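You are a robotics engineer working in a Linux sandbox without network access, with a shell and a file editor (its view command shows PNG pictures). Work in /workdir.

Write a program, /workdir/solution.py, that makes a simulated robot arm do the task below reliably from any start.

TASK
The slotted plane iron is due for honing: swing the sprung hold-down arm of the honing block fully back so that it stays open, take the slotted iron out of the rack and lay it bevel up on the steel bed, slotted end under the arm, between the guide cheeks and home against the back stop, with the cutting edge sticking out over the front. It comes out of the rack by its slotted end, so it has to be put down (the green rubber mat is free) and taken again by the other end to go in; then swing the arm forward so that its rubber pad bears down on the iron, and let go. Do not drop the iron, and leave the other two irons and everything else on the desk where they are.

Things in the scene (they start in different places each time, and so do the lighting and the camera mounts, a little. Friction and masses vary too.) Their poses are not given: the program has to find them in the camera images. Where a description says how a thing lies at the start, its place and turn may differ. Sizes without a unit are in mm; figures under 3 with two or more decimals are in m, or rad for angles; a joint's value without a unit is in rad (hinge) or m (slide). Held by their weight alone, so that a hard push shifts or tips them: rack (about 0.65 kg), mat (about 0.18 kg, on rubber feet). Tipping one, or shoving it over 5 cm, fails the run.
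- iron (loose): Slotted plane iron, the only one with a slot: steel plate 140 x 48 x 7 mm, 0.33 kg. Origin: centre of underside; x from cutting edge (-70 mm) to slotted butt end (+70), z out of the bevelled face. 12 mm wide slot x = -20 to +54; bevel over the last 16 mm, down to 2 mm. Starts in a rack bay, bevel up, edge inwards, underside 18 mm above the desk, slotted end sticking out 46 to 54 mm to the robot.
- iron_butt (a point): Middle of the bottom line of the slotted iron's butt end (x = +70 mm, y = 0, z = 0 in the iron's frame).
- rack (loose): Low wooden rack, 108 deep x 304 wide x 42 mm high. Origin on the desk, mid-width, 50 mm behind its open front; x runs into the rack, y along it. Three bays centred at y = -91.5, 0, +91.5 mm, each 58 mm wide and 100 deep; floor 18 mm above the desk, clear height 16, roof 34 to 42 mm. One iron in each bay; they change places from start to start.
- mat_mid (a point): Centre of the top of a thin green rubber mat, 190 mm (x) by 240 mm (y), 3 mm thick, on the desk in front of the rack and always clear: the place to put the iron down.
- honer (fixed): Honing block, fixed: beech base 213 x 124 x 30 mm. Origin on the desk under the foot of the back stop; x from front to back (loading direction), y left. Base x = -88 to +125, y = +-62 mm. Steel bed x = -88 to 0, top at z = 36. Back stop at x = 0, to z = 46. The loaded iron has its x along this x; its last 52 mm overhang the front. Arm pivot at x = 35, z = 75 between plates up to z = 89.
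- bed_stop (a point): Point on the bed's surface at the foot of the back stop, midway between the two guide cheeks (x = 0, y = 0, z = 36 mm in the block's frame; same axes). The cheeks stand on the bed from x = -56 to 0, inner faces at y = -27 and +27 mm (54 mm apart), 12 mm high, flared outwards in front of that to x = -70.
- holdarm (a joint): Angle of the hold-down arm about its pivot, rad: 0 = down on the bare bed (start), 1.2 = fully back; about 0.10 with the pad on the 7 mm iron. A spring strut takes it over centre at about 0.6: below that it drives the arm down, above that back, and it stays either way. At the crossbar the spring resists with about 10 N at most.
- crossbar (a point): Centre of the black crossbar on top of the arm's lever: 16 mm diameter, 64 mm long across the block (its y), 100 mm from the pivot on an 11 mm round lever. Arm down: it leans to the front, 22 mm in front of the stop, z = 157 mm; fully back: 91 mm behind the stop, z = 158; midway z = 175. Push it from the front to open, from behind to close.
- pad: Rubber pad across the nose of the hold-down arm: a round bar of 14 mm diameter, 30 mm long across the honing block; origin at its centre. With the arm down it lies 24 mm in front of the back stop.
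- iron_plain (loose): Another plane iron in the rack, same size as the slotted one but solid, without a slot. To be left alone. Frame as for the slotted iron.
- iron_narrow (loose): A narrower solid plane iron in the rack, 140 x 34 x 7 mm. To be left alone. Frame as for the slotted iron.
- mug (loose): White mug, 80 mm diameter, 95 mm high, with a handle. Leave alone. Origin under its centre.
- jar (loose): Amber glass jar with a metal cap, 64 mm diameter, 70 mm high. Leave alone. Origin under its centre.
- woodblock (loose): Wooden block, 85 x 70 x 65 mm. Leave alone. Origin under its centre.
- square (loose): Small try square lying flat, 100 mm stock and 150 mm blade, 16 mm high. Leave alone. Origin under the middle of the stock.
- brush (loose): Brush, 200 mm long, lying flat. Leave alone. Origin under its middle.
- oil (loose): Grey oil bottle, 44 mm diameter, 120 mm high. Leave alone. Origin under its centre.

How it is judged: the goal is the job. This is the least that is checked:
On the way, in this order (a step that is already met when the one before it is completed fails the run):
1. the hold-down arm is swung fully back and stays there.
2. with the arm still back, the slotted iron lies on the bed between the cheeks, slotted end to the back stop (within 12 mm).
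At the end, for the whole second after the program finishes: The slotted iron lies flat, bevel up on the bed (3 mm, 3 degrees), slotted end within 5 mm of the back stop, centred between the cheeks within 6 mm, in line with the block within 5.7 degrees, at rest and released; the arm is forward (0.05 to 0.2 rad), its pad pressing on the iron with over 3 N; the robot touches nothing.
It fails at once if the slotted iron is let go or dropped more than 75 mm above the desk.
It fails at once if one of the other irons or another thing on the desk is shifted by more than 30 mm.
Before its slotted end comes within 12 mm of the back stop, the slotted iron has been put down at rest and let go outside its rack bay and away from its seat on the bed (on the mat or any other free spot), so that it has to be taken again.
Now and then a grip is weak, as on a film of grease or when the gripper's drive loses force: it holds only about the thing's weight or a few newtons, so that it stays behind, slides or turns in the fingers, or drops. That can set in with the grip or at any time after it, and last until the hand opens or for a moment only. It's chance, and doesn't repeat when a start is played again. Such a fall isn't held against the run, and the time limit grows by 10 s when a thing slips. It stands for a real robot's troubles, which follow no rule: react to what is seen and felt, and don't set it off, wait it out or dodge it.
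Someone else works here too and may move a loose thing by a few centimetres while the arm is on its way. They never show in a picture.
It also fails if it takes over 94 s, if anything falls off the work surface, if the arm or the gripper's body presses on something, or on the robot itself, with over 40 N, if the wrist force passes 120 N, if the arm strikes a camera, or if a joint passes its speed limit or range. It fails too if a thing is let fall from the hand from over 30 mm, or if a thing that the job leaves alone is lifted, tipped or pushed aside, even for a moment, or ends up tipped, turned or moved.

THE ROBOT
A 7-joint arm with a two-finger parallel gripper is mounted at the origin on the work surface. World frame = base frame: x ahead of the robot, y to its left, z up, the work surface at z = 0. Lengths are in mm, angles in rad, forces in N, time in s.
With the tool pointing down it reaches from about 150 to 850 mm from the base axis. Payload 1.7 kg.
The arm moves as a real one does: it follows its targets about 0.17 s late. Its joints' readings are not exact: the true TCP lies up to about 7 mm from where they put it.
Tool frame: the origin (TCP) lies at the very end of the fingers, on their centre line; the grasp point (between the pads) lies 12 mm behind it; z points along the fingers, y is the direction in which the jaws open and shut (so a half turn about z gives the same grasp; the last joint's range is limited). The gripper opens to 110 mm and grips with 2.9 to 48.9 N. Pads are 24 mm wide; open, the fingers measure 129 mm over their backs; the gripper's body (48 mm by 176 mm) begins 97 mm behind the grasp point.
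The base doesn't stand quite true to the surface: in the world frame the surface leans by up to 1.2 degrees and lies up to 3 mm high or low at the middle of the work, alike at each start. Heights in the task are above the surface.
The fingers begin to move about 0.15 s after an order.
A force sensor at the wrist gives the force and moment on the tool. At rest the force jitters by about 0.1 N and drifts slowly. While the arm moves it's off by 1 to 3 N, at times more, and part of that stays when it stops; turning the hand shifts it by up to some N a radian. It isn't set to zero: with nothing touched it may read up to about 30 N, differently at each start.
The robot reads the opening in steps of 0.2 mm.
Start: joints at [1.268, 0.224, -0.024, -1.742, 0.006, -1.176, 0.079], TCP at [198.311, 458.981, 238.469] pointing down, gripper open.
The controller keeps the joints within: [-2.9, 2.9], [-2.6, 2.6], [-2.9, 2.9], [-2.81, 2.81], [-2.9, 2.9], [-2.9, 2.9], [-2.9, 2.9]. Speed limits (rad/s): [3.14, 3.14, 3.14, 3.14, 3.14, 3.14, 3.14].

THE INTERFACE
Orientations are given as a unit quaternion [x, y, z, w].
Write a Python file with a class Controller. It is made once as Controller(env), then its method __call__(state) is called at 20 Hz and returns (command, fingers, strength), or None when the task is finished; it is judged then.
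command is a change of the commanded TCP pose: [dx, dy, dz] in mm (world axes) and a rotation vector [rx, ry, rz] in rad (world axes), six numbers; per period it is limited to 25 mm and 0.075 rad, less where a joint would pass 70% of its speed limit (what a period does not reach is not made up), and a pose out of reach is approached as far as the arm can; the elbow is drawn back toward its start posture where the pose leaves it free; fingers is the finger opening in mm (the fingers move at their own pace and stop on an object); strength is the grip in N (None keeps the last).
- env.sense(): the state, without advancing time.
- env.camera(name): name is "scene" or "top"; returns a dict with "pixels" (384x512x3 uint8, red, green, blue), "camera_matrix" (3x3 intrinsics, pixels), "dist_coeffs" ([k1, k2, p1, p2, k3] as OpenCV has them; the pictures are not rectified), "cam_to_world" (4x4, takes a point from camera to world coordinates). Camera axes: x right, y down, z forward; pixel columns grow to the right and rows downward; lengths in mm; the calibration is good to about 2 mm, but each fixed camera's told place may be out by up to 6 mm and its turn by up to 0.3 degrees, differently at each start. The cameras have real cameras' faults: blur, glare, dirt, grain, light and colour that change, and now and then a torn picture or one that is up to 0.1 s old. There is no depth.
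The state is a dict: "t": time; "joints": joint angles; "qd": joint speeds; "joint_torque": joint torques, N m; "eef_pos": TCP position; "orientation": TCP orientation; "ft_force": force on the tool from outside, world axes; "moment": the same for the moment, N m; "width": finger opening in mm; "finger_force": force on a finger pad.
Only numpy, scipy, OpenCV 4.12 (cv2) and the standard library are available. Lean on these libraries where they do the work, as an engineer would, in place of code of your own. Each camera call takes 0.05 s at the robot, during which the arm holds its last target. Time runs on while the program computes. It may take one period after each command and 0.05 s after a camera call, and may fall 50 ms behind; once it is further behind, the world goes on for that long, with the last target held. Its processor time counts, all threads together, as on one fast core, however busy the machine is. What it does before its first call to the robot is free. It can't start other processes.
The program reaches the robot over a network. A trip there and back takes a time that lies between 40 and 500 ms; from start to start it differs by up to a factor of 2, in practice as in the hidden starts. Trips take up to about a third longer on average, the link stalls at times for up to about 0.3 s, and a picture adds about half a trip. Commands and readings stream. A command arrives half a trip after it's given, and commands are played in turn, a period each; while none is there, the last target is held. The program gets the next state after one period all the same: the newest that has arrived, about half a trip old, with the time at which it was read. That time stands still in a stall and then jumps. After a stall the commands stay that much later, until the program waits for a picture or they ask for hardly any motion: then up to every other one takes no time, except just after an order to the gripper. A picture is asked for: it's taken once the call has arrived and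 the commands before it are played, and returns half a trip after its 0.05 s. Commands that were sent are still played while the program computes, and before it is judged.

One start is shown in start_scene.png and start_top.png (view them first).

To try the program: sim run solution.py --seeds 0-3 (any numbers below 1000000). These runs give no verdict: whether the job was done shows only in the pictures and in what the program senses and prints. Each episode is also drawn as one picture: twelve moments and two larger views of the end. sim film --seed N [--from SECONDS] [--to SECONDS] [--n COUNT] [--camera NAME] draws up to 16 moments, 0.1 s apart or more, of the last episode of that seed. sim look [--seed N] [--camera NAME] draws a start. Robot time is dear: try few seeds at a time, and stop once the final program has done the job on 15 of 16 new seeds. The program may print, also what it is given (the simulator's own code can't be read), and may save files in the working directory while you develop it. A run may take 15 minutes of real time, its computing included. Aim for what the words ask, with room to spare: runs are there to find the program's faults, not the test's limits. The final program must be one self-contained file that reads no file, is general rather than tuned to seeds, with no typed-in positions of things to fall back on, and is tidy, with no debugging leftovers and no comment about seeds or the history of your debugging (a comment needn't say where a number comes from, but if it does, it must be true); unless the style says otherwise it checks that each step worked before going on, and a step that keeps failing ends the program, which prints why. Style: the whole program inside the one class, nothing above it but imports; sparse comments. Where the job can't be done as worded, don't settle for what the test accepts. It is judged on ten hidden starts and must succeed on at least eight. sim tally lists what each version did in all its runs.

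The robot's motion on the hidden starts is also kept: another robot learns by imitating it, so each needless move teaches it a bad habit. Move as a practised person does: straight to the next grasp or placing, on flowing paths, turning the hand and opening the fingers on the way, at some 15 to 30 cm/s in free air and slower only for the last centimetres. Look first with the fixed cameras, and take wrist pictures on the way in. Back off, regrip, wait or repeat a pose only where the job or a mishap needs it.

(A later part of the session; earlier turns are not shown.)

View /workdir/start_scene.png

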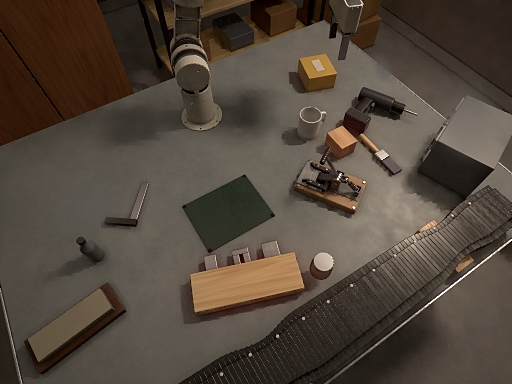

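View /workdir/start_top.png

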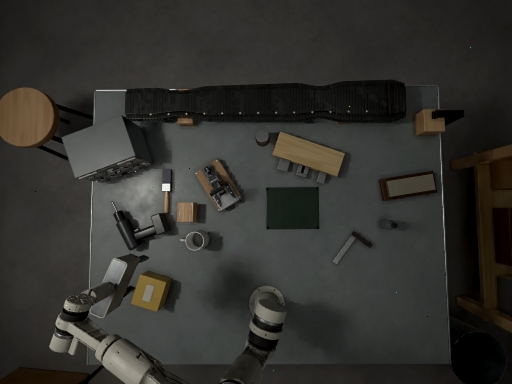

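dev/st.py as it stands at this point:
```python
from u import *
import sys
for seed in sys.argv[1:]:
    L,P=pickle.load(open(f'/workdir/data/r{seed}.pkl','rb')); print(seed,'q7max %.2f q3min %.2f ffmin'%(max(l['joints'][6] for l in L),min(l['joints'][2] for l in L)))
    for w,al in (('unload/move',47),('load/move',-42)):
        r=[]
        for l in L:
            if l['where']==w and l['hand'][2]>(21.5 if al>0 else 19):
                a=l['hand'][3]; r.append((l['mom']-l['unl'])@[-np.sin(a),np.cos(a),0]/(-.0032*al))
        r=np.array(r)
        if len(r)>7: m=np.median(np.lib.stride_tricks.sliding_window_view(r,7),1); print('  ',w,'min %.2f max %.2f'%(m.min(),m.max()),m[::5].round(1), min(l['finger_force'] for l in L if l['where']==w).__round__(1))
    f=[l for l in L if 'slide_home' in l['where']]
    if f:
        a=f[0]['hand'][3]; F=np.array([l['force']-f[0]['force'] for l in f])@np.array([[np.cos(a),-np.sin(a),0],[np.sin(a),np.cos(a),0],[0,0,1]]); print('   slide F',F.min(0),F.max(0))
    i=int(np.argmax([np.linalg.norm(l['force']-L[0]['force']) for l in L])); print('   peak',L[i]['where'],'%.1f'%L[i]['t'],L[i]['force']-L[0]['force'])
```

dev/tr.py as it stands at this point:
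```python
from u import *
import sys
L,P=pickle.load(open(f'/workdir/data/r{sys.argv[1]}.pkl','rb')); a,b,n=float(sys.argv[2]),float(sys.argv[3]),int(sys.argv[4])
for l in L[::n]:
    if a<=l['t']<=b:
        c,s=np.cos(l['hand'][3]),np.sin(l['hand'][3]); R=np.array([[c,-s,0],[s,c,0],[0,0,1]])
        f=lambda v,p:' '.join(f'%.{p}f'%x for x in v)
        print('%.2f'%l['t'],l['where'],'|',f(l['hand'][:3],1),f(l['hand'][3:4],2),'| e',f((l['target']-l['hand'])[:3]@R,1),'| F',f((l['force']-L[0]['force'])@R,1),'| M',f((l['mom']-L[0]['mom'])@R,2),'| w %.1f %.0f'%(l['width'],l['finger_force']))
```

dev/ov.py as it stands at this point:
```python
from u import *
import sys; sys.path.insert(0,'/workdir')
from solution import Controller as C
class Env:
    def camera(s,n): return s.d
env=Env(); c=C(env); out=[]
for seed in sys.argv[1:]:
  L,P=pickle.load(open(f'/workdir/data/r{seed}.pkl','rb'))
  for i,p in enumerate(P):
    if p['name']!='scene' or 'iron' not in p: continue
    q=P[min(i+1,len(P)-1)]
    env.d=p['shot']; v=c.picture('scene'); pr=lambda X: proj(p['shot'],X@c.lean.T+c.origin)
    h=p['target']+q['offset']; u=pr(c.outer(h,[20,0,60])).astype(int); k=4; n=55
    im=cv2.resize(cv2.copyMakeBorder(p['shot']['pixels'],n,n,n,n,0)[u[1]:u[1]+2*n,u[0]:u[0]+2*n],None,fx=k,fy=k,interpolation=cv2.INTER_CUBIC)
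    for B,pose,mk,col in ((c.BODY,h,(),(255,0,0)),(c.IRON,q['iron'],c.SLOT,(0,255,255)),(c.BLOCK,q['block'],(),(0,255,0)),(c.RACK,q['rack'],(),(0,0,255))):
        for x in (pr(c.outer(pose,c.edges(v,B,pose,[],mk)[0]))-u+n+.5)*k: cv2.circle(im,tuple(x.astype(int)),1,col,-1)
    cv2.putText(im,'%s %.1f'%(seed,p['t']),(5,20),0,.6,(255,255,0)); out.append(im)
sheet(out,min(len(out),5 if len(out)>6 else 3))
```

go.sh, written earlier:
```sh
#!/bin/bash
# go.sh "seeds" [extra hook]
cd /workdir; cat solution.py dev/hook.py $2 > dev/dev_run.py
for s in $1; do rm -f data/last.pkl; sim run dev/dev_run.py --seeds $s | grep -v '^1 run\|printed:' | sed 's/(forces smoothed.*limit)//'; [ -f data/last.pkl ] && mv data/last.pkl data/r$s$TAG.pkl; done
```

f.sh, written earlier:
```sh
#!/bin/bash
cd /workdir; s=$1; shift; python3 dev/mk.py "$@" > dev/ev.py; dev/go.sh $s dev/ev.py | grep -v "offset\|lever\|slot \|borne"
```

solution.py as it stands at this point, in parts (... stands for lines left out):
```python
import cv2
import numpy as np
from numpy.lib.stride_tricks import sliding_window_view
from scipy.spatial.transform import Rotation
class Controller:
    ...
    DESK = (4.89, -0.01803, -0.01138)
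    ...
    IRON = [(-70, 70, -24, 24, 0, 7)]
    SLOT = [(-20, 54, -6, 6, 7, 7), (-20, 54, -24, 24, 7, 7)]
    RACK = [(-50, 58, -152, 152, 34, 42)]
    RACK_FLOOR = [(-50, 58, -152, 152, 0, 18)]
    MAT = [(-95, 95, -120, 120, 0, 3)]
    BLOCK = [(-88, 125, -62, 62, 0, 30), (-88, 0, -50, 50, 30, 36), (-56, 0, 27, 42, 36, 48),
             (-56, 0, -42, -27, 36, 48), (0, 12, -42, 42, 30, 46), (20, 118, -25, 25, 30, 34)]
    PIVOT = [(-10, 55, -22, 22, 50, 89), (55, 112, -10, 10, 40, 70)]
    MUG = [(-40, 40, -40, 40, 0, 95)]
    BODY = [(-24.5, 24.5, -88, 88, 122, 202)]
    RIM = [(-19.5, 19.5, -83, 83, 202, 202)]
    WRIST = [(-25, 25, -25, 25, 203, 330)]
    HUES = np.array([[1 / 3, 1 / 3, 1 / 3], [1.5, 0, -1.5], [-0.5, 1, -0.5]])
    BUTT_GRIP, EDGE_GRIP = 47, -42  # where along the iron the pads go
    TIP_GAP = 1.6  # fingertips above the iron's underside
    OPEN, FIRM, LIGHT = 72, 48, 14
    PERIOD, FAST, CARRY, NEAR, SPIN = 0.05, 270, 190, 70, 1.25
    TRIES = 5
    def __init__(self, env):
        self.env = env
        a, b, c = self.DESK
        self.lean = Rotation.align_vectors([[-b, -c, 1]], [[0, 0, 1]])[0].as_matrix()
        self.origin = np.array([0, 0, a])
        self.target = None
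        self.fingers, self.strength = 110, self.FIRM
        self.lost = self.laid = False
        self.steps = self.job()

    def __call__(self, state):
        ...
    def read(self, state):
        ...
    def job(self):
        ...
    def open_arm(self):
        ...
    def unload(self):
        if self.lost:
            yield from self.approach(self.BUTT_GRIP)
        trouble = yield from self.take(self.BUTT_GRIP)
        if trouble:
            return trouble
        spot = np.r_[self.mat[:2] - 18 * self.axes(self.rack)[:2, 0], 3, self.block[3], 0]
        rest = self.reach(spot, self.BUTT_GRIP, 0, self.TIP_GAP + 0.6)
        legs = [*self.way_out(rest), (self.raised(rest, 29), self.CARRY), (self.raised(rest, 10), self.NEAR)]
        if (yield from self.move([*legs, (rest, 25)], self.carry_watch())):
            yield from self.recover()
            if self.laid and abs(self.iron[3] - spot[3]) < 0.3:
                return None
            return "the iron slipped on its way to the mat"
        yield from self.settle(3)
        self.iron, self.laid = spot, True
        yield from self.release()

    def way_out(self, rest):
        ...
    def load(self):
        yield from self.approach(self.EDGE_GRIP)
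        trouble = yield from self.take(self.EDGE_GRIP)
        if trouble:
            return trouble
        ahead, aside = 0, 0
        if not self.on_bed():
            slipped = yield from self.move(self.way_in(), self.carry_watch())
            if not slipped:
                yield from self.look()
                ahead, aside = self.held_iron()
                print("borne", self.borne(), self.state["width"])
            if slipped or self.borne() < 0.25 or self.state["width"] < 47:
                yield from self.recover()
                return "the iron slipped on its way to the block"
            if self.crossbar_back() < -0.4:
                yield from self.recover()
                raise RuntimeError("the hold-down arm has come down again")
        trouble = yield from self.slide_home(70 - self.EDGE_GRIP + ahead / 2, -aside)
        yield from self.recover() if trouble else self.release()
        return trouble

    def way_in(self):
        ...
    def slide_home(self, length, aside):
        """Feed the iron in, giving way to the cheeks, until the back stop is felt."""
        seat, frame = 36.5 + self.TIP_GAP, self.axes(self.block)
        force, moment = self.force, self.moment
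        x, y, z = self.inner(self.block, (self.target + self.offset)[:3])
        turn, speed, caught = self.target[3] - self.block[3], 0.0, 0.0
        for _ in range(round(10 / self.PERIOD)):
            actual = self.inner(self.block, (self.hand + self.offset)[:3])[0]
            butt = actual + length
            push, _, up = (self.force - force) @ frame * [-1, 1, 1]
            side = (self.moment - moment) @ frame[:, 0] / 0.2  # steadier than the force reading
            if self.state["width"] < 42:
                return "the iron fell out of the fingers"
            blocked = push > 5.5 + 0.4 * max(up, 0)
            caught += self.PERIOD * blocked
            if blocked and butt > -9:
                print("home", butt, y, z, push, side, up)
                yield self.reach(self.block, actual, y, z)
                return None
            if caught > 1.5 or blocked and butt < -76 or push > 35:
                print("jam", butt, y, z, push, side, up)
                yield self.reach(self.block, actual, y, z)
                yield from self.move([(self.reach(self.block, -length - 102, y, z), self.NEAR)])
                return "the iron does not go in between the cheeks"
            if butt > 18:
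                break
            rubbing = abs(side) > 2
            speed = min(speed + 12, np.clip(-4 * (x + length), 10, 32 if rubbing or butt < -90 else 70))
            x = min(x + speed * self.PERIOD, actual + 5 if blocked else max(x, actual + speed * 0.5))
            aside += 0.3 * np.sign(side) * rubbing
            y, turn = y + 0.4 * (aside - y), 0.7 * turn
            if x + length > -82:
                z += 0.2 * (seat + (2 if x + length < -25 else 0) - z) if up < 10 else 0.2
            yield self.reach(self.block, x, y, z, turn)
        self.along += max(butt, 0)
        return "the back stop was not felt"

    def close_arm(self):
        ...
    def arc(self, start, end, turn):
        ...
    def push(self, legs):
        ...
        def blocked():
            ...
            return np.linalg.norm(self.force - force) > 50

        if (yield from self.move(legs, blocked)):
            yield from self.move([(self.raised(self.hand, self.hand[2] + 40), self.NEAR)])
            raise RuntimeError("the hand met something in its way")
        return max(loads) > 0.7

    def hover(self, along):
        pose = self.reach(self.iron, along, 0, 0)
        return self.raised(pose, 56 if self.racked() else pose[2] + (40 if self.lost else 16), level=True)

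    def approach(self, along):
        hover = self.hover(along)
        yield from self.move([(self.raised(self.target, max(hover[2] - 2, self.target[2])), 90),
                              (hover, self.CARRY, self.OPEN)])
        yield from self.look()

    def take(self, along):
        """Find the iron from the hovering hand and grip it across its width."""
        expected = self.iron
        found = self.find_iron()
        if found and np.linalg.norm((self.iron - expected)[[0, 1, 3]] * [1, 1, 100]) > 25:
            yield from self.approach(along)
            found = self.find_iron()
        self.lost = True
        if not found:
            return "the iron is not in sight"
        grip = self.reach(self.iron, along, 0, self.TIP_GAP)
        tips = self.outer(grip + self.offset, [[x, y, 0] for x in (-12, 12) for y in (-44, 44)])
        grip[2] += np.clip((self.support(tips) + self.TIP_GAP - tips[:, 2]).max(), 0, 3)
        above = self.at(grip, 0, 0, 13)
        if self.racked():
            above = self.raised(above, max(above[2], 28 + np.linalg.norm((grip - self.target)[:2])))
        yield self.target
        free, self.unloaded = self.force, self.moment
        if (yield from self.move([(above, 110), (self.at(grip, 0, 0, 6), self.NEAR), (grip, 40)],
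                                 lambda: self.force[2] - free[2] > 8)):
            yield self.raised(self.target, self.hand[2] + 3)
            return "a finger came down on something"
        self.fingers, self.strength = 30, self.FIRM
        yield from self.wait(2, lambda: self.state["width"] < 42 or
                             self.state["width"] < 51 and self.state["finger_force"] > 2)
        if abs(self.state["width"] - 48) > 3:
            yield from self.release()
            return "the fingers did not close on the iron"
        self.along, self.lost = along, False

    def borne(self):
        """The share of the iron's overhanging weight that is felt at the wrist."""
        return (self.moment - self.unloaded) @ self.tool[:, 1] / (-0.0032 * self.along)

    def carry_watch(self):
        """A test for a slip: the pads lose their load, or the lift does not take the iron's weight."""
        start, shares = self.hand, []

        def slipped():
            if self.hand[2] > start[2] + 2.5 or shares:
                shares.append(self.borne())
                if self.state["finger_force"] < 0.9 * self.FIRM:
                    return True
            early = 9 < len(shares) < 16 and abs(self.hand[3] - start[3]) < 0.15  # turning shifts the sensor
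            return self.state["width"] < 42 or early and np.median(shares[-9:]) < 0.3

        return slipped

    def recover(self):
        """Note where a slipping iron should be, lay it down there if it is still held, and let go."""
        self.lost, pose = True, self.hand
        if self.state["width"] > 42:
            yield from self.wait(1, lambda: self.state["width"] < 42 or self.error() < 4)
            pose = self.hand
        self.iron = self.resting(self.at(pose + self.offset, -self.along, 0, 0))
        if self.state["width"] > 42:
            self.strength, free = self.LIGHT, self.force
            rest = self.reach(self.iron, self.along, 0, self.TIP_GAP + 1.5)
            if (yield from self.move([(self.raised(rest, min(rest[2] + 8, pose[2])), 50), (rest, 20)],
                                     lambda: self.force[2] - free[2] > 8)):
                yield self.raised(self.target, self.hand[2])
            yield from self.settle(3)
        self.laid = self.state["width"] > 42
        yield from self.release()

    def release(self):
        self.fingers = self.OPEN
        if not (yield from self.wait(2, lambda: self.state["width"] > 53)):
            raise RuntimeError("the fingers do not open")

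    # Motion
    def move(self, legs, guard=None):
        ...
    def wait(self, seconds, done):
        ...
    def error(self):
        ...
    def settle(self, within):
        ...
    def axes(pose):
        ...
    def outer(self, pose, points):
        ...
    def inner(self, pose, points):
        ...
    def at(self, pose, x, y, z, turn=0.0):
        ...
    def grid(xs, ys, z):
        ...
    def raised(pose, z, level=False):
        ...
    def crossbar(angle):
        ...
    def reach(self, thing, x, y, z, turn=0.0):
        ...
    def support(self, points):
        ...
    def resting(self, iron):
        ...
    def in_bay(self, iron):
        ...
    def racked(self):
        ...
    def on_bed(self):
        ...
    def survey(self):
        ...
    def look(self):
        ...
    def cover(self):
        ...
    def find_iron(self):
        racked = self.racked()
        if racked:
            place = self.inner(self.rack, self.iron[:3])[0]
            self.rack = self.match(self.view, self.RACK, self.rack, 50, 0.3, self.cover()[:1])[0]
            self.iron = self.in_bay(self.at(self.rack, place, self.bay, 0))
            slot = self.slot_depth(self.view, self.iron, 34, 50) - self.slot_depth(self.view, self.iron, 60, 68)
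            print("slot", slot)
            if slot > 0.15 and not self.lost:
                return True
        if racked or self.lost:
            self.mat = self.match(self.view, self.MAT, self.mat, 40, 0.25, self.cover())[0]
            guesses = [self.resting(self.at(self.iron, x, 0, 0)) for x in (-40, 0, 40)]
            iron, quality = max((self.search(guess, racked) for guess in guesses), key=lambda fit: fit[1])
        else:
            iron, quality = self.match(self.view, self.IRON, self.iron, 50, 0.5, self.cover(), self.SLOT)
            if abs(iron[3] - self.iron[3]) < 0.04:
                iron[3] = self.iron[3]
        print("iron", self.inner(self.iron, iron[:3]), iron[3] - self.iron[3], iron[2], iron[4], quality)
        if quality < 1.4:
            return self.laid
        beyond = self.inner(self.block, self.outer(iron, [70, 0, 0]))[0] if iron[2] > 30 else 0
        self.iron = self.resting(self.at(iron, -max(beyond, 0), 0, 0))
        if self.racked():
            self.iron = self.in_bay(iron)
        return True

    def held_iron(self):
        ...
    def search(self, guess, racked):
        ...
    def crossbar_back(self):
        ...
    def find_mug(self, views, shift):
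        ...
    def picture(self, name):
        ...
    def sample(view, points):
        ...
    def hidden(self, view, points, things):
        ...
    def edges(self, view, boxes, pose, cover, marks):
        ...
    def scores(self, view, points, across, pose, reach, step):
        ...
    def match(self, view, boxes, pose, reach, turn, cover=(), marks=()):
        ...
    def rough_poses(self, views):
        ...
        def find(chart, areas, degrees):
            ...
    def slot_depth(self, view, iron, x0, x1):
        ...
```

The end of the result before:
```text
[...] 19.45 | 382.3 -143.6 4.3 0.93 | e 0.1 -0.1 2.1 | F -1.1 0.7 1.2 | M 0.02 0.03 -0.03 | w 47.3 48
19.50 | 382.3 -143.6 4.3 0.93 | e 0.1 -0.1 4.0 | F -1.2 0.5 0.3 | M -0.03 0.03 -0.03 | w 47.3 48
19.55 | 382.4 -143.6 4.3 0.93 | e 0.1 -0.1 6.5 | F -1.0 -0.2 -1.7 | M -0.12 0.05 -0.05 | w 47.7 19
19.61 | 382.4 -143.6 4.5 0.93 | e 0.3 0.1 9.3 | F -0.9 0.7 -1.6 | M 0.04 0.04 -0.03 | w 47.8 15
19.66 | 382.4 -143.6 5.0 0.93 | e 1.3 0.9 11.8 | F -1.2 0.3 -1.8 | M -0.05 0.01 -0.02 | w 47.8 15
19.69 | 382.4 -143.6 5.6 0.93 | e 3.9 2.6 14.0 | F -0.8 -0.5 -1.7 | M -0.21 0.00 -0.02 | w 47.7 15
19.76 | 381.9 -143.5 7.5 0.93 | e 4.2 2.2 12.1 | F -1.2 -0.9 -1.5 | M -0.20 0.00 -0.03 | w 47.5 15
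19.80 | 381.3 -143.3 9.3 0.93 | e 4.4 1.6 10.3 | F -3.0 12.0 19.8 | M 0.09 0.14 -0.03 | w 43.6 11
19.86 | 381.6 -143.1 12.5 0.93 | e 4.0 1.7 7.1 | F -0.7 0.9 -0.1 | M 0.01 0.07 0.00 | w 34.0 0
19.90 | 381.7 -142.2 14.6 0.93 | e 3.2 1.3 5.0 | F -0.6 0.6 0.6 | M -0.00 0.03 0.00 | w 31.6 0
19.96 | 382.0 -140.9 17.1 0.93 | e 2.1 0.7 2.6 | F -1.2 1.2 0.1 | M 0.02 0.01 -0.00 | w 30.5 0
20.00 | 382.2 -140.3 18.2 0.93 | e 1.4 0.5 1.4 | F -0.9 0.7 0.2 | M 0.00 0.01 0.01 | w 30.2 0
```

```bash
cd /workdir; python3 - <<'E'
s=open('solution.py').read()
def rep(a,b):
    global s
    assert s.count(a)==1,(a,s.count(a)); s=s.replace(a,b)
def between(a,b,new):
    global s
    i=s.index(a); j=s.index(b,i); s=s[:i]+new+s[j:]
rep(' or self.state["width"] < 47:',' or not self.holding():')
rep("        self.lost = self.laid = False\n","        self.doubt = 0  # about the iron's place: 0 known, 1 after a slip, 2 not found at a first look\n        self.laid = False\n")
rep("        if self.lost:\n            yield from self.approach","        if self.doubt:\n            yield from self.approach")
between("    def hover","    def approach",'''    def hover(self, along):
        pose = self.reach(self.iron, along, 0, 0)
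        return self.raised(pose, max(pose[2] + (16, 40, 140)[self.doubt], 56 * self.racked()), level=True)

''')
between("    def take","    def borne",'''    def take(self, along):
        """Find the iron from the hovering hand and grip it across its width."""
        expected = self.iron
        found = self.find_iron()
        if found and (self.doubt == 2 or np.linalg.norm((self.iron - expected) * [1, 1, 0, 100, 0]) > 30):
            self.doubt = min(self.doubt, 1)
            yield from self.approach(along)
            found = self.find_iron()
        self.doubt, self.laid = 1 if found else 2, False
        if not found:
            return "the iron is not in sight"
        grip = self.reach(self.iron, along, 0, self.TIP_GAP)
        tips = self.outer(grip + self.offset, self.grid(np.array([-12, 12]), np.array([-42, -26, 26, 42]), 0))
        grip[2] += np.clip((self.support(tips) + 0.8 - tips[..., 2]).max(), 0, 2.2)
        above = self.at(grip, 0, 0, 13)
        above[2] = max(above[2], min(grip[2] + 9 + np.linalg.norm((grip - self.target)[:2]), self.target[2]))
        yield self.target
        free, self.unloaded = self.force, self.moment
        if (yield from self.move([(above, 110), (self.at(grip, 0, 0, 6), self.NEAR), (grip, 40)],
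                                 lambda: self.force[2] - free[2] > 8)):
            yield self.raised(self.target, self.hand[2] + 3)
            return "a finger came down on something"
        self.fingers, self.strength = 30, self.FIRM
        yield from self.wait(2, lambda: self.holding() or self.state["width"] < 45)
        if not self.holding():
            yield from self.release()
            return "the fingers did not close on the iron"
        self.along, self.doubt = along, 0

    def holding(self):
        return 45 < self.state["width"] < 51 and self.state["finger_force"] > 1

''')
between("    def recover","    def release",'''    def recover(self):
        """Note where a slipping iron should be, lay it down there if it is still held, and let go."""
        yield from self.wait(1, lambda: not self.holding() or self.error() < 4)
        self.iron = self.resting(self.at(self.hand + self.offset, -self.along, 0, 0))
        if self.holding():
            self.strength, free = self.LIGHT, self.force
            rest = self.reach(self.iron, self.along, 0, self.TIP_GAP + 1.2)
            legs = [(self.raised(rest, min(rest[2] + 10, self.hand[2])), 50), (rest, 20)]
            if (yield from self.move(legs, lambda: self.force[2] - free[2] > 8 or not self.holding())):
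                yield self.raised(self.target, self.hand[2] + 1)
            yield from self.settle(3)
        self.doubt, self.laid = 1, self.holding()
        yield from self.release()

''')
rep("slot > 0.15 and not self.lost","slot > 0.15 and not self.doubt")
rep("if racked or self.lost:","if racked or self.doubt:")
rep('''            guesses = [self.resting(self.at(self.iron, x, 0, 0)) for x in (-40, 0, 40)]
''','''            sides = (-60, 0, 60) if self.doubt == 2 else (0,)
            guesses = [self.resting(self.at(self.iron, x, y, 0)) for x in (-45, 0, 45) for y in sides]
''')
rep('''            if self.state["width"] < 42:
                return "the iron fell''','''            if self.state["width"] < 45:
                return "the iron fell''')
rep('return self.state["width"] < 42 or early','return self.state["width"] < 45 or early')
assert 'self.lost' not in s
open('solution.py','w').write(s)
E
cat > dev/mv.py <<'E'

_sv, _ap = _Base.survey, _Base.approach
def _survey(s):
    _sv(s); d = s.inner(s.rack, s.iron[:3])
    s.rack = s.at(s.rack, -25, 28, 0, 0.12); s.iron = s.at(s.rack, d[0], d[1], 18, np.pi)
def _approach(s, along):
    if along < 0 and not hasattr(s, 'mvd'): s.mvd = 1; s.iron = s.at(s.iron, 20, -30, 0, -0.25)
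    return _ap(s, along)
Controller.survey, Controller.approach = _survey, _approach
E
dev/go.sh 8 dev/mv.py | grep -v "lever\|borne"; dev/f.sh 9 U:weak:0 L:weak:120 S:weak:-70; dev/f.sh 10 U:weak:t0.9 L:blip:100 S:drop:-30; dev/go.sh 18 | grep -v "lever\|borne\|offset"; cd dev; python3 st.py 8 9 10 18 | grep -v move\ min
```

```text
seed 8: ran (26.57 s, 0.58 s of it while the program computed)
  peaks : {'wrist_N': 13.81, 'joint_speed': 0.23}
     6.75 offset [ 7.93 -0.14] 2.39
     6.75 slot 0.51
     7.85 offset [ 7.49 -0.08] 2.57
     7.85 slot 0.87
    11.53 unload: the iron slipped on its way to the mat
    12.88 offset [7.18 0.1 ] 2.41
    12.88 slot 0.96
    12.88 iron [-19.31   0.45  -2.23] 0.01 18.0 0.0 2.03
    15.41 unload: the iron slipped on its way to the mat
    16.42 offset [ 7.77 -0.47] 2.52
    16.42 slot 0.13
    16.42 iron [11.62 -0.15  0.  ] -0.01 18.0 0.0 2.12
    18.72 unload: the fingers did not close on the iron
    19.72 offset [ 7.5  -0.22] 2.53
    19.72 slot 1.0
    19.72 iron [ 0.34 -0.08  0.  ] -0.03 18.0 0.0 2.19
    21.98 unload: the fingers did not close on the iron
    23.09 offset [ 7.84 -0.51] 2.56
    23.09 slot 1.03
    23.09 iron [-0.1  -0.64  0.  ] -0.02 18.0 0.0 2.19
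    25.18 unload: the fingers did not close on the iron
    25.18 Stopped: unload keeps failing: the fingers did not close on the iron
seed 8 drawn, picture: /workdir/pics/film_44_8.png
seed 9: ran (44.01 s, 0.52 s of it while the program computed)
  peaks : {'wrist_N': 30.81, 'joint_speed': 0.39}
     8.61 FORCED ['U', 'weak', '0']
    10.62 unload: the iron slipped on its way to the mat
    11.82 iron [-2.3   0.11 -0.  ] -0.03 17.93 -0.13 2.03
    18.99 iron [ 7.58 -0.26  0.  ] 0.0 3.0 0.0 2.86
    21.47 FORCED ['L', 'weak', '120']
    23.82 load: the iron slipped on its way to the block
    24.77 iron [-0.17  3.6  -0.  ] 0.01 1.83 -0.03 1.83
    27.73 held -0.46 0.43 1.77
    28.56 FORCED ['S', 'weak', '-70']
    34.16 load: the back stop was not felt
    35.21 iron [-2.32  2.24  0.  ] 0.01 36.0 0.0 1.71
    37.69 home -0.89 0.0 38.09 9.71 1.52 10.35
seed 9 drawn, picture: /workdir/pics/film_45_9.png
seed 10: ran (44.66 s, 0.62 s of it while the program computed)
  peaks : {'wrist_N': 27.69, 'joint_speed': 0.36}
    10.56 FORCED ['U', 'weak', 't0.9']
    12.66 unload: the iron slipped on its way to the mat
    13.66 iron [ 0.24 -8.22  0.  ] 0.01 3.0 0.0 2.22
    19.07 iron [1.84 0.29 0.  ] 0.0 3.0 0.0 2.83
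    21.32 FORCED ['L', 'blip', '100']
    23.47 load: the iron slipped on its way to the block
    24.36 iron [-0.15  0.31  0.  ] -0.02 3.0 0.0 2.09
    27.02 held 0.44 -0.45 2.14
    28.42 FORCED ['S', 'drop', '-30']
    29.93 load: the iron fell out of the fingers
    31.12 iron [-33.89   1.14 -10.25] 0.02 25.75 0.34 1.66
    32.13 iron [-0.34 -0.19  0.77] -0.01 26.31 0.32 1.65
    35.79 held 0.15 0.17 2.13
    38.47 home -2.3 -0.17 38.11 7.15 0.14 1.63
seed 10 drawn, picture: /workdir/pics/film_46_10.png
seed 18: ran (29.8 s, 0.16 s of it while the program computed)
  peaks : {'wrist_N': 15.4, 'joint_speed': 0.66}
     7.02 slot 0.59
    14.12 iron [ 3.25 -0.38  0.  ] 0.0 3.0 0.0 2.98
    20.11 held 1.89 -11.99 1.38
    23.68 home -1.04 -5.1 38.11 6.52 0.03 0.63
seed 18 drawn, picture: /workdir/pics/film_47_18.png
8 q7max 0.22 q3min -0.26 ffmin
   peak unload/recover/release/wait 14.9 [-3.85  3.89 14.99]
9 q7max 2.80 q3min -0.42 ffmin
   slide F [-10.22  -1.81  -0.61] [ 0.42  2.04 15.35]
   peak unload/release/wait 17.6 [-8.98  4.8  29.67]
10 q7max 2.82 q3min -0.31 ffmin
   slide F [-6.64 -1.33 -1.12] [1.54 0.62 3.59]
   peak unload/recover/release/wait 12.3 [-6.1   3.79 29.44]
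18 q7max 2.89 q3min -0.77 ffmin
   slide F [-16.03  -6.53  -1.61] [2.25 1.19 2.83]
   peak load/slide_home 21.7 [ -9.41 -13.67   0.  ]
```

```bash
cd /workdir/dev; python3 tr.py 8 8.8 11.6 2| cut -d' ' -f1,3-; echo; python3 tr.py 8 13.7 15.4 2| cut -d' ' -f1,3-; echo; python3 tr.py 8 17.3 18.8 2| cut -d' ' -f1,3-; echo; python3 tr.py 9 17 17.9 2| cut -d' ' -f1,3-; python3 ov.py 8
```

View /workdir/dev/a.png

```text
8.88 | 579.1 -152.6 25.2 2.77 | e -0.3 -0.0 -5.6 | F 0.5 -2.2 -0.3 | M -0.18 -0.02 -0.00 | w 71.9 0
8.98 | 579.1 -152.6 21.5 2.77 | e -0.2 -0.0 -1.9 | F 0.5 -1.9 -0.1 | M -0.18 -0.02 -0.01 | w 71.9 0
9.08 | 579.3 -152.7 20.3 2.77 | e -0.0 -0.0 -0.7 | F 1.0 -1.6 0.4 | M -0.18 -0.03 -0.00 | w 71.9 0
9.18 | 579.3 -152.7 19.6 2.77 | e 0.0 0.0 -0.0 | F 0.9 -1.5 -0.1 | M -0.18 -0.02 -0.00 | w 67.5 0
9.28 | 579.1 -152.6 19.0 2.77 | e -0.2 -0.0 0.6 | F 1.1 -1.9 0.2 | M -0.17 -0.02 -0.00 | w 53.2 0
9.38 | 579.1 -152.6 18.9 2.77 | e -0.2 -0.0 1.0 | F 0.7 -1.4 -0.6 | M -0.16 -0.00 0.00 | w 47.3 48
9.47 | 579.1 -152.6 18.9 2.77 | e -0.0 -0.0 2.1 | F 0.7 -1.6 -2.1 | M -0.15 0.05 -0.01 | w 47.3 48
9.55 | 579.0 -152.6 19.0 2.77 | e 3.2 -0.1 3.5 | F 1.0 -1.5 -1.9 | M -0.13 0.01 -0.03 | w 47.5 40
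9.68 | 579.1 -152.7 19.6 2.77 | e 12.4 -0.1 3.5 | F 1.4 -1.1 -1.7 | M -0.12 -0.07 -0.03 | w 47.5 38
9.78 | 578.9 -152.5 20.8 2.77 | e 24.2 0.0 2.3 | F -0.2 -1.5 -1.7 | M -0.17 0.08 -0.00 | w 47.5 38
9.88 | 575.7 -151.3 22.0 2.77 | e 20.8 0.0 1.1 | F -0.2 -1.7 -1.5 | M -0.21 0.08 0.01 | w 47.5 38
9.98 | 567.4 -148.8 22.7 2.77 | e 12.1 -0.7 0.4 | F -0.5 -0.7 -2.4 | M -0.17 0.06 -0.00 | w 47.5 38
10.08 | 559.1 -145.5 23.0 2.77 | e 3.2 -0.6 0.1 | F 1.7 -1.5 -2.0 | M -0.19 -0.10 0.00 | w 47.5 38
10.18 | 557.0 -144.6 23.5 2.77 | e 0.3 -0.4 -0.4 | F 1.0 -0.9 -2.2 | M -0.12 -0.01 -0.03 | w 47.5 38
10.27 | 557.0 -143.8 23.5 2.77 | e -1.3 0.6 -0.6 | F 0.7 -1.7 -1.9 | M -0.11 -0.01 -0.04 | w 47.8 14
10.38 | 557.3 -143.3 23.1 2.77 | e -2.3 1.3 -1.2 | F 0.9 -2.3 -2.1 | M -0.24 -0.11 0.02 | w 47.8 14
10.48 | 558.2 -143.4 22.2 2.77 | e -1.6 1.6 -2.2 | F 0.9 -1.4 -4.3 | M -0.21 -0.20 0.00 | w 47.8 14
10.58 | 558.3 -143.7 21.6 2.77 | e -1.4 1.4 -3.5 | F 1.2 -1.6 -3.0 | M -0.18 -0.26 -0.00 | w 47.8 14
10.68 | 557.7 -143.9 20.9 2.77 | e -1.8 1.0 -4.8 | F 1.7 -2.0 -2.9 | M -0.17 -0.34 0.00 | w 47.8 14
10.78 | 558.2 -144.0 19.7 2.77 | e -1.4 1.0 -5.0 | F 0.7 -1.6 -3.6 | M -0.18 -0.36 -0.00 | w 47.8 14
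10.88 | 559.4 -144.6 18.8 2.77 | e -0.0 0.9 -4.6 | F 1.1 -1.6 -3.5 | M -0.17 -0.32 -0.00 | w 47.8 14
10.98 | 559.8 -145.1 17.4 2.77 | e 0.5 0.7 -3.3 | F 1.3 -1.6 -3.3 | M -0.18 -0.34 0.00 | w 47.8 14
11.02 | 559.7 -145.2 16.8 2.77 | e 0.5 0.5 -2.7 | F 0.9 -2.2 -3.4 | M -0.21 -0.35 0.01 | w 47.8 14
11.02 | 559.7 -145.2 16.8 2.77 | e 0.5 0.5 -2.7 | F 0.9 -2.2 -3.4 | M -0.21 -0.35 0.01 | w 47.8 14
11.28 | 559.3 -145.8 14.7 2.77 | e 0.3 -0.2 -0.6 | F 1.6 -1.5 -1.0 | M -0.12 -0.34 -0.02 | w 47.8 14
11.38 | 559.3 -145.8 14.6 2.77 | e 0.3 -0.2 -0.5 | F 1.6 -1.1 -0.9 | M -0.11 -0.33 -0.03 | w 47.8 14
11.48 | 559.7 -145.8 14.6 2.77 | e 0.7 -0.0 -0.4 | F 0.7 -1.4 -0.4 | M -0.19 -0.11 0.00 | w 52.3 0
11.57 | 559.9 -145.6 14.5 2.77 | e 0.8 0.2 0.5 | F 0.9 -1.6 0.1 | M -0.19 -0.12 -0.01 | w 63.8 0

13.77 | 561.6 -146.3 55.3 2.77 | e -16.3 -0.5 -10.6 | F 1.7 -2.0 0.5 | M -0.18 -0.04 0.00 | w 71.9 0
13.87 | 566.7 -148.0 53.2 2.77 | e -12.0 -0.3 -14.7 | F 1.3 -1.3 0.9 | M -0.18 -0.03 0.00 | w 71.9 0
13.97 | 572.6 -150.1 49.3 2.77 | e -5.7 -0.1 -17.2 | F 0.8 -1.4 0.6 | M -0.19 0.01 -0.00 | w 71.9 0
14.07 | 575.9 -151.4 43.8 2.77 | e -2.1 -0.1 -17.5 | F 2.0 -1.5 0.1 | M -0.18 0.00 0.01 | w 71.9 0
14.16 | 577.2 -151.9 38.3 2.77 | e -0.7 -0.1 -16.2 | F 1.5 -0.7 -0.5 | M -0.18 -0.03 -0.00 | w 71.9 0
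14.27 | 578.6 -152.2 32.3 2.77 | e 0.7 0.1 -12.3 | F 0.7 -2.1 0.2 | M -0.19 0.00 0.00 | w 71.9 0
14.36 | 578.3 -152.1 27.2 2.77 | e 0.4 0.1 -7.6 | F 1.3 -2.7 0.2 | M -0.18 -0.02 -0.00 | w 71.9 0
14.47 | 578.0 -152.1 22.8 2.77 | e 0.1 0.1 -3.2 | F 0.8 -2.0 -0.0 | M -0.19 -0.03 0.00 | w 71.9 0
14.56 | 578.0 -152.1 20.8 2.77 | e 0.0 0.1 -1.2 | F 1.3 -1.9 0.1 | M -0.18 -0.02 -0.01 | w 71.9 0
14.67 | 578.1 -152.1 20.1 2.77 | e 0.1 0.1 -0.5 | F 0.9 -1.5 0.1 | M -0.18 -0.01 -0.00 | w 71.4 0
14.75 | 578.1 -152.1 20.0 2.77 | e 0.2 0.1 -0.4 | F 0.9 -1.7 -0.1 | M -0.18 -0.02 -0.00 | w 62.0 0
14.86 | 578.0 -152.3 19.9 2.77 | e 0.1 -0.1 -0.2 | F 2.2 0.8 1.0 | M 0.27 -0.25 -0.05 | w 45.4 1
14.95 | 578.0 -152.6 20.4 2.77 | e 0.3 -0.5 -0.7 | F 5.0 -2.2 15.0 | M -0.31 -0.68 0.01 | w 33.3 8
15.07 | 578.0 -152.7 20.6 2.77 | e 0.3 -0.5 -0.9 | F 4.5 -1.2 12.8 | M -0.08 -0.67 -0.02 | w 30.4 7
15.17 | 578.0 -152.7 20.6 2.77 | e 0.3 -0.5 -0.9 | F 4.7 -1.1 12.6 | M -0.07 -0.72 -0.02 | w 30.2 7
15.26 | 578.2 -152.6 20.5 2.77 | e 0.4 -0.4 -0.9 | F 2.6 -1.4 9.3 | M -0.13 -0.29 -0.00 | w 37.7 5
15.36 | 578.3 -152.4 20.1 2.77 | e 0.4 -0.1 -0.4 | F 1.0 -1.9 -0.1 | M -0.18 -0.01 0.00 | w 52.8 0

17.37 | 569.2 -148.2 42.4 2.77 | e 2.7 0.3 -18.5 | F 1.1 -2.4 0.1 | M -0.19 -0.04 0.00 | w 71.9 0
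17.47 | 567.4 -147.5 35.4 2.77 | e 0.9 0.2 -14.7 | F 0.4 -0.8 -0.3 | M -0.18 -0.03 -0.00 | w 71.9 0
17.55 | 567.0 -147.4 30.2 2.77 | e 0.4 0.2 -10.5 | F 1.3 -1.0 0.2 | M -0.19 -0.02 0.01 | w 71.9 0
17.60 | 566.9 -147.3 27.4 2.77 | e 0.3 0.2 -7.8 | F 1.4 -0.8 0.0 | M -0.18 -0.03 0.00 | w 71.9 0
17.77 | 566.6 -147.1 21.3 2.77 | e -0.1 0.3 -1.7 | F 1.0 -2.4 -0.3 | M -0.19 -0.02 0.00 | w 71.9 0
17.87 | 566.6 -147.1 20.2 2.77 | e -0.0 0.3 -0.6 | F 1.5 -1.8 -0.3 | M -0.19 -0.02 -0.01 | w 71.9 0
17.97 | 566.7 -147.2 20.0 2.77 | e 0.1 0.3 -0.4 | F 0.7 -1.4 0.1 | M -0.18 -0.02 0.00 | w 70.1 0
18.06 | 566.7 -147.3 19.9 2.77 | e 0.2 0.2 -0.3 | F 0.8 -1.6 0.1 | M -0.18 -0.02 0.00 | w 58.3 0
18.13 | 566.7 -147.3 19.9 2.77 | e 0.1 0.2 -0.3 | F 0.9 -1.4 0.0 | M -0.18 -0.02 -0.00 | w 46.7 0
18.27 | 566.6 -147.4 19.8 2.77 | e 0.1 0.1 -0.2 | F 0.8 -1.6 0.1 | M -0.19 -0.02 -0.00 | w 31.5 0
18.37 | 566.6 -147.4 19.8 2.77 | e 0.1 0.0 -0.2 | F 0.8 -1.5 0.3 | M -0.19 -0.02 -0.00 | w 30.2 0
18.45 | 566.5 -147.5 19.7 2.77 | e 0.0 -0.1 -0.1 | F 0.8 -1.5 0.2 | M -0.18 -0.02 -0.01 | w 30.0 0
18.57 | 566.4 -147.8 19.7 2.77 | e 0.1 -0.3 -0.1 | F 0.8 -1.5 0.1 | M -0.18 -0.02 0.00 | w 37.7 0
18.67 | 566.5 -147.6 19.7 2.77 | e 0.1 -0.2 -0.1 | F 0.7 -1.7 0.1 | M -0.18 -0.02 -0.00 | w 52.6 0
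18.77 | 566.5 -147.5 19.6 2.77 | e 0.0 -0.1 0.8 | F 0.8 -1.5 -0.0 | M -0.18 -0.02 0.00 | w 67.7 0

17.09 | 437.6 -77.7 17.5 0.89 | e -0.6 0.3 -12.1 | F -0.5 0.8 -4.5 | M 0.15 -0.01 -0.04 | w 46.2 48
17.19 | 437.2 -77.6 12.1 0.89 | e -0.4 -0.2 -6.9 | F -0.4 1.6 -3.7 | M 0.12 0.01 -0.04 | w 46.2 48
17.29 | 437.0 -77.9 8.5 0.89 | e -0.1 -0.1 -3.3 | F -0.8 0.4 -4.3 | M 0.12 0.01 -0.04 | w 46.2 48
17.38 | 437.0 -78.0 7.7 0.88 | e 0.1 -0.0 -2.5 | F -1.3 8.8 24.2 | M 1.68 0.07 0.01 | w 46.4 48
17.49 | 437.0 -78.0 7.6 0.88 | e 0.0 -0.0 -2.4 | F -1.8 9.7 29.0 | M 1.87 0.14 0.03 | w 46.4 48
17.58 | 437.0 -78.0 7.6 0.88 | e 0.0 -0.0 -2.4 | F -2.0 10.0 29.7 | M 1.93 0.18 0.02 | w 46.4 48
17.69 | 438.0 -78.4 6.6 0.88 | e -0.3 1.0 -1.4 | F -0.8 0.3 0.1 | M 0.10 0.16 -0.04 | w 51.9 0
17.79 | 437.3 -78.3 5.2 0.88 | e 0.1 0.4 0.8 | F -0.5 1.3 -0.0 | M 0.12 0.17 -0.04 | w 66.2 0
17.88 | 436.9 -78.3 4.8 0.88 | e -0.0 0.1 5.0 | F -0.4 1.2 0.1 | M 0.12 0.17 -0.04 | w 71.2 0
```

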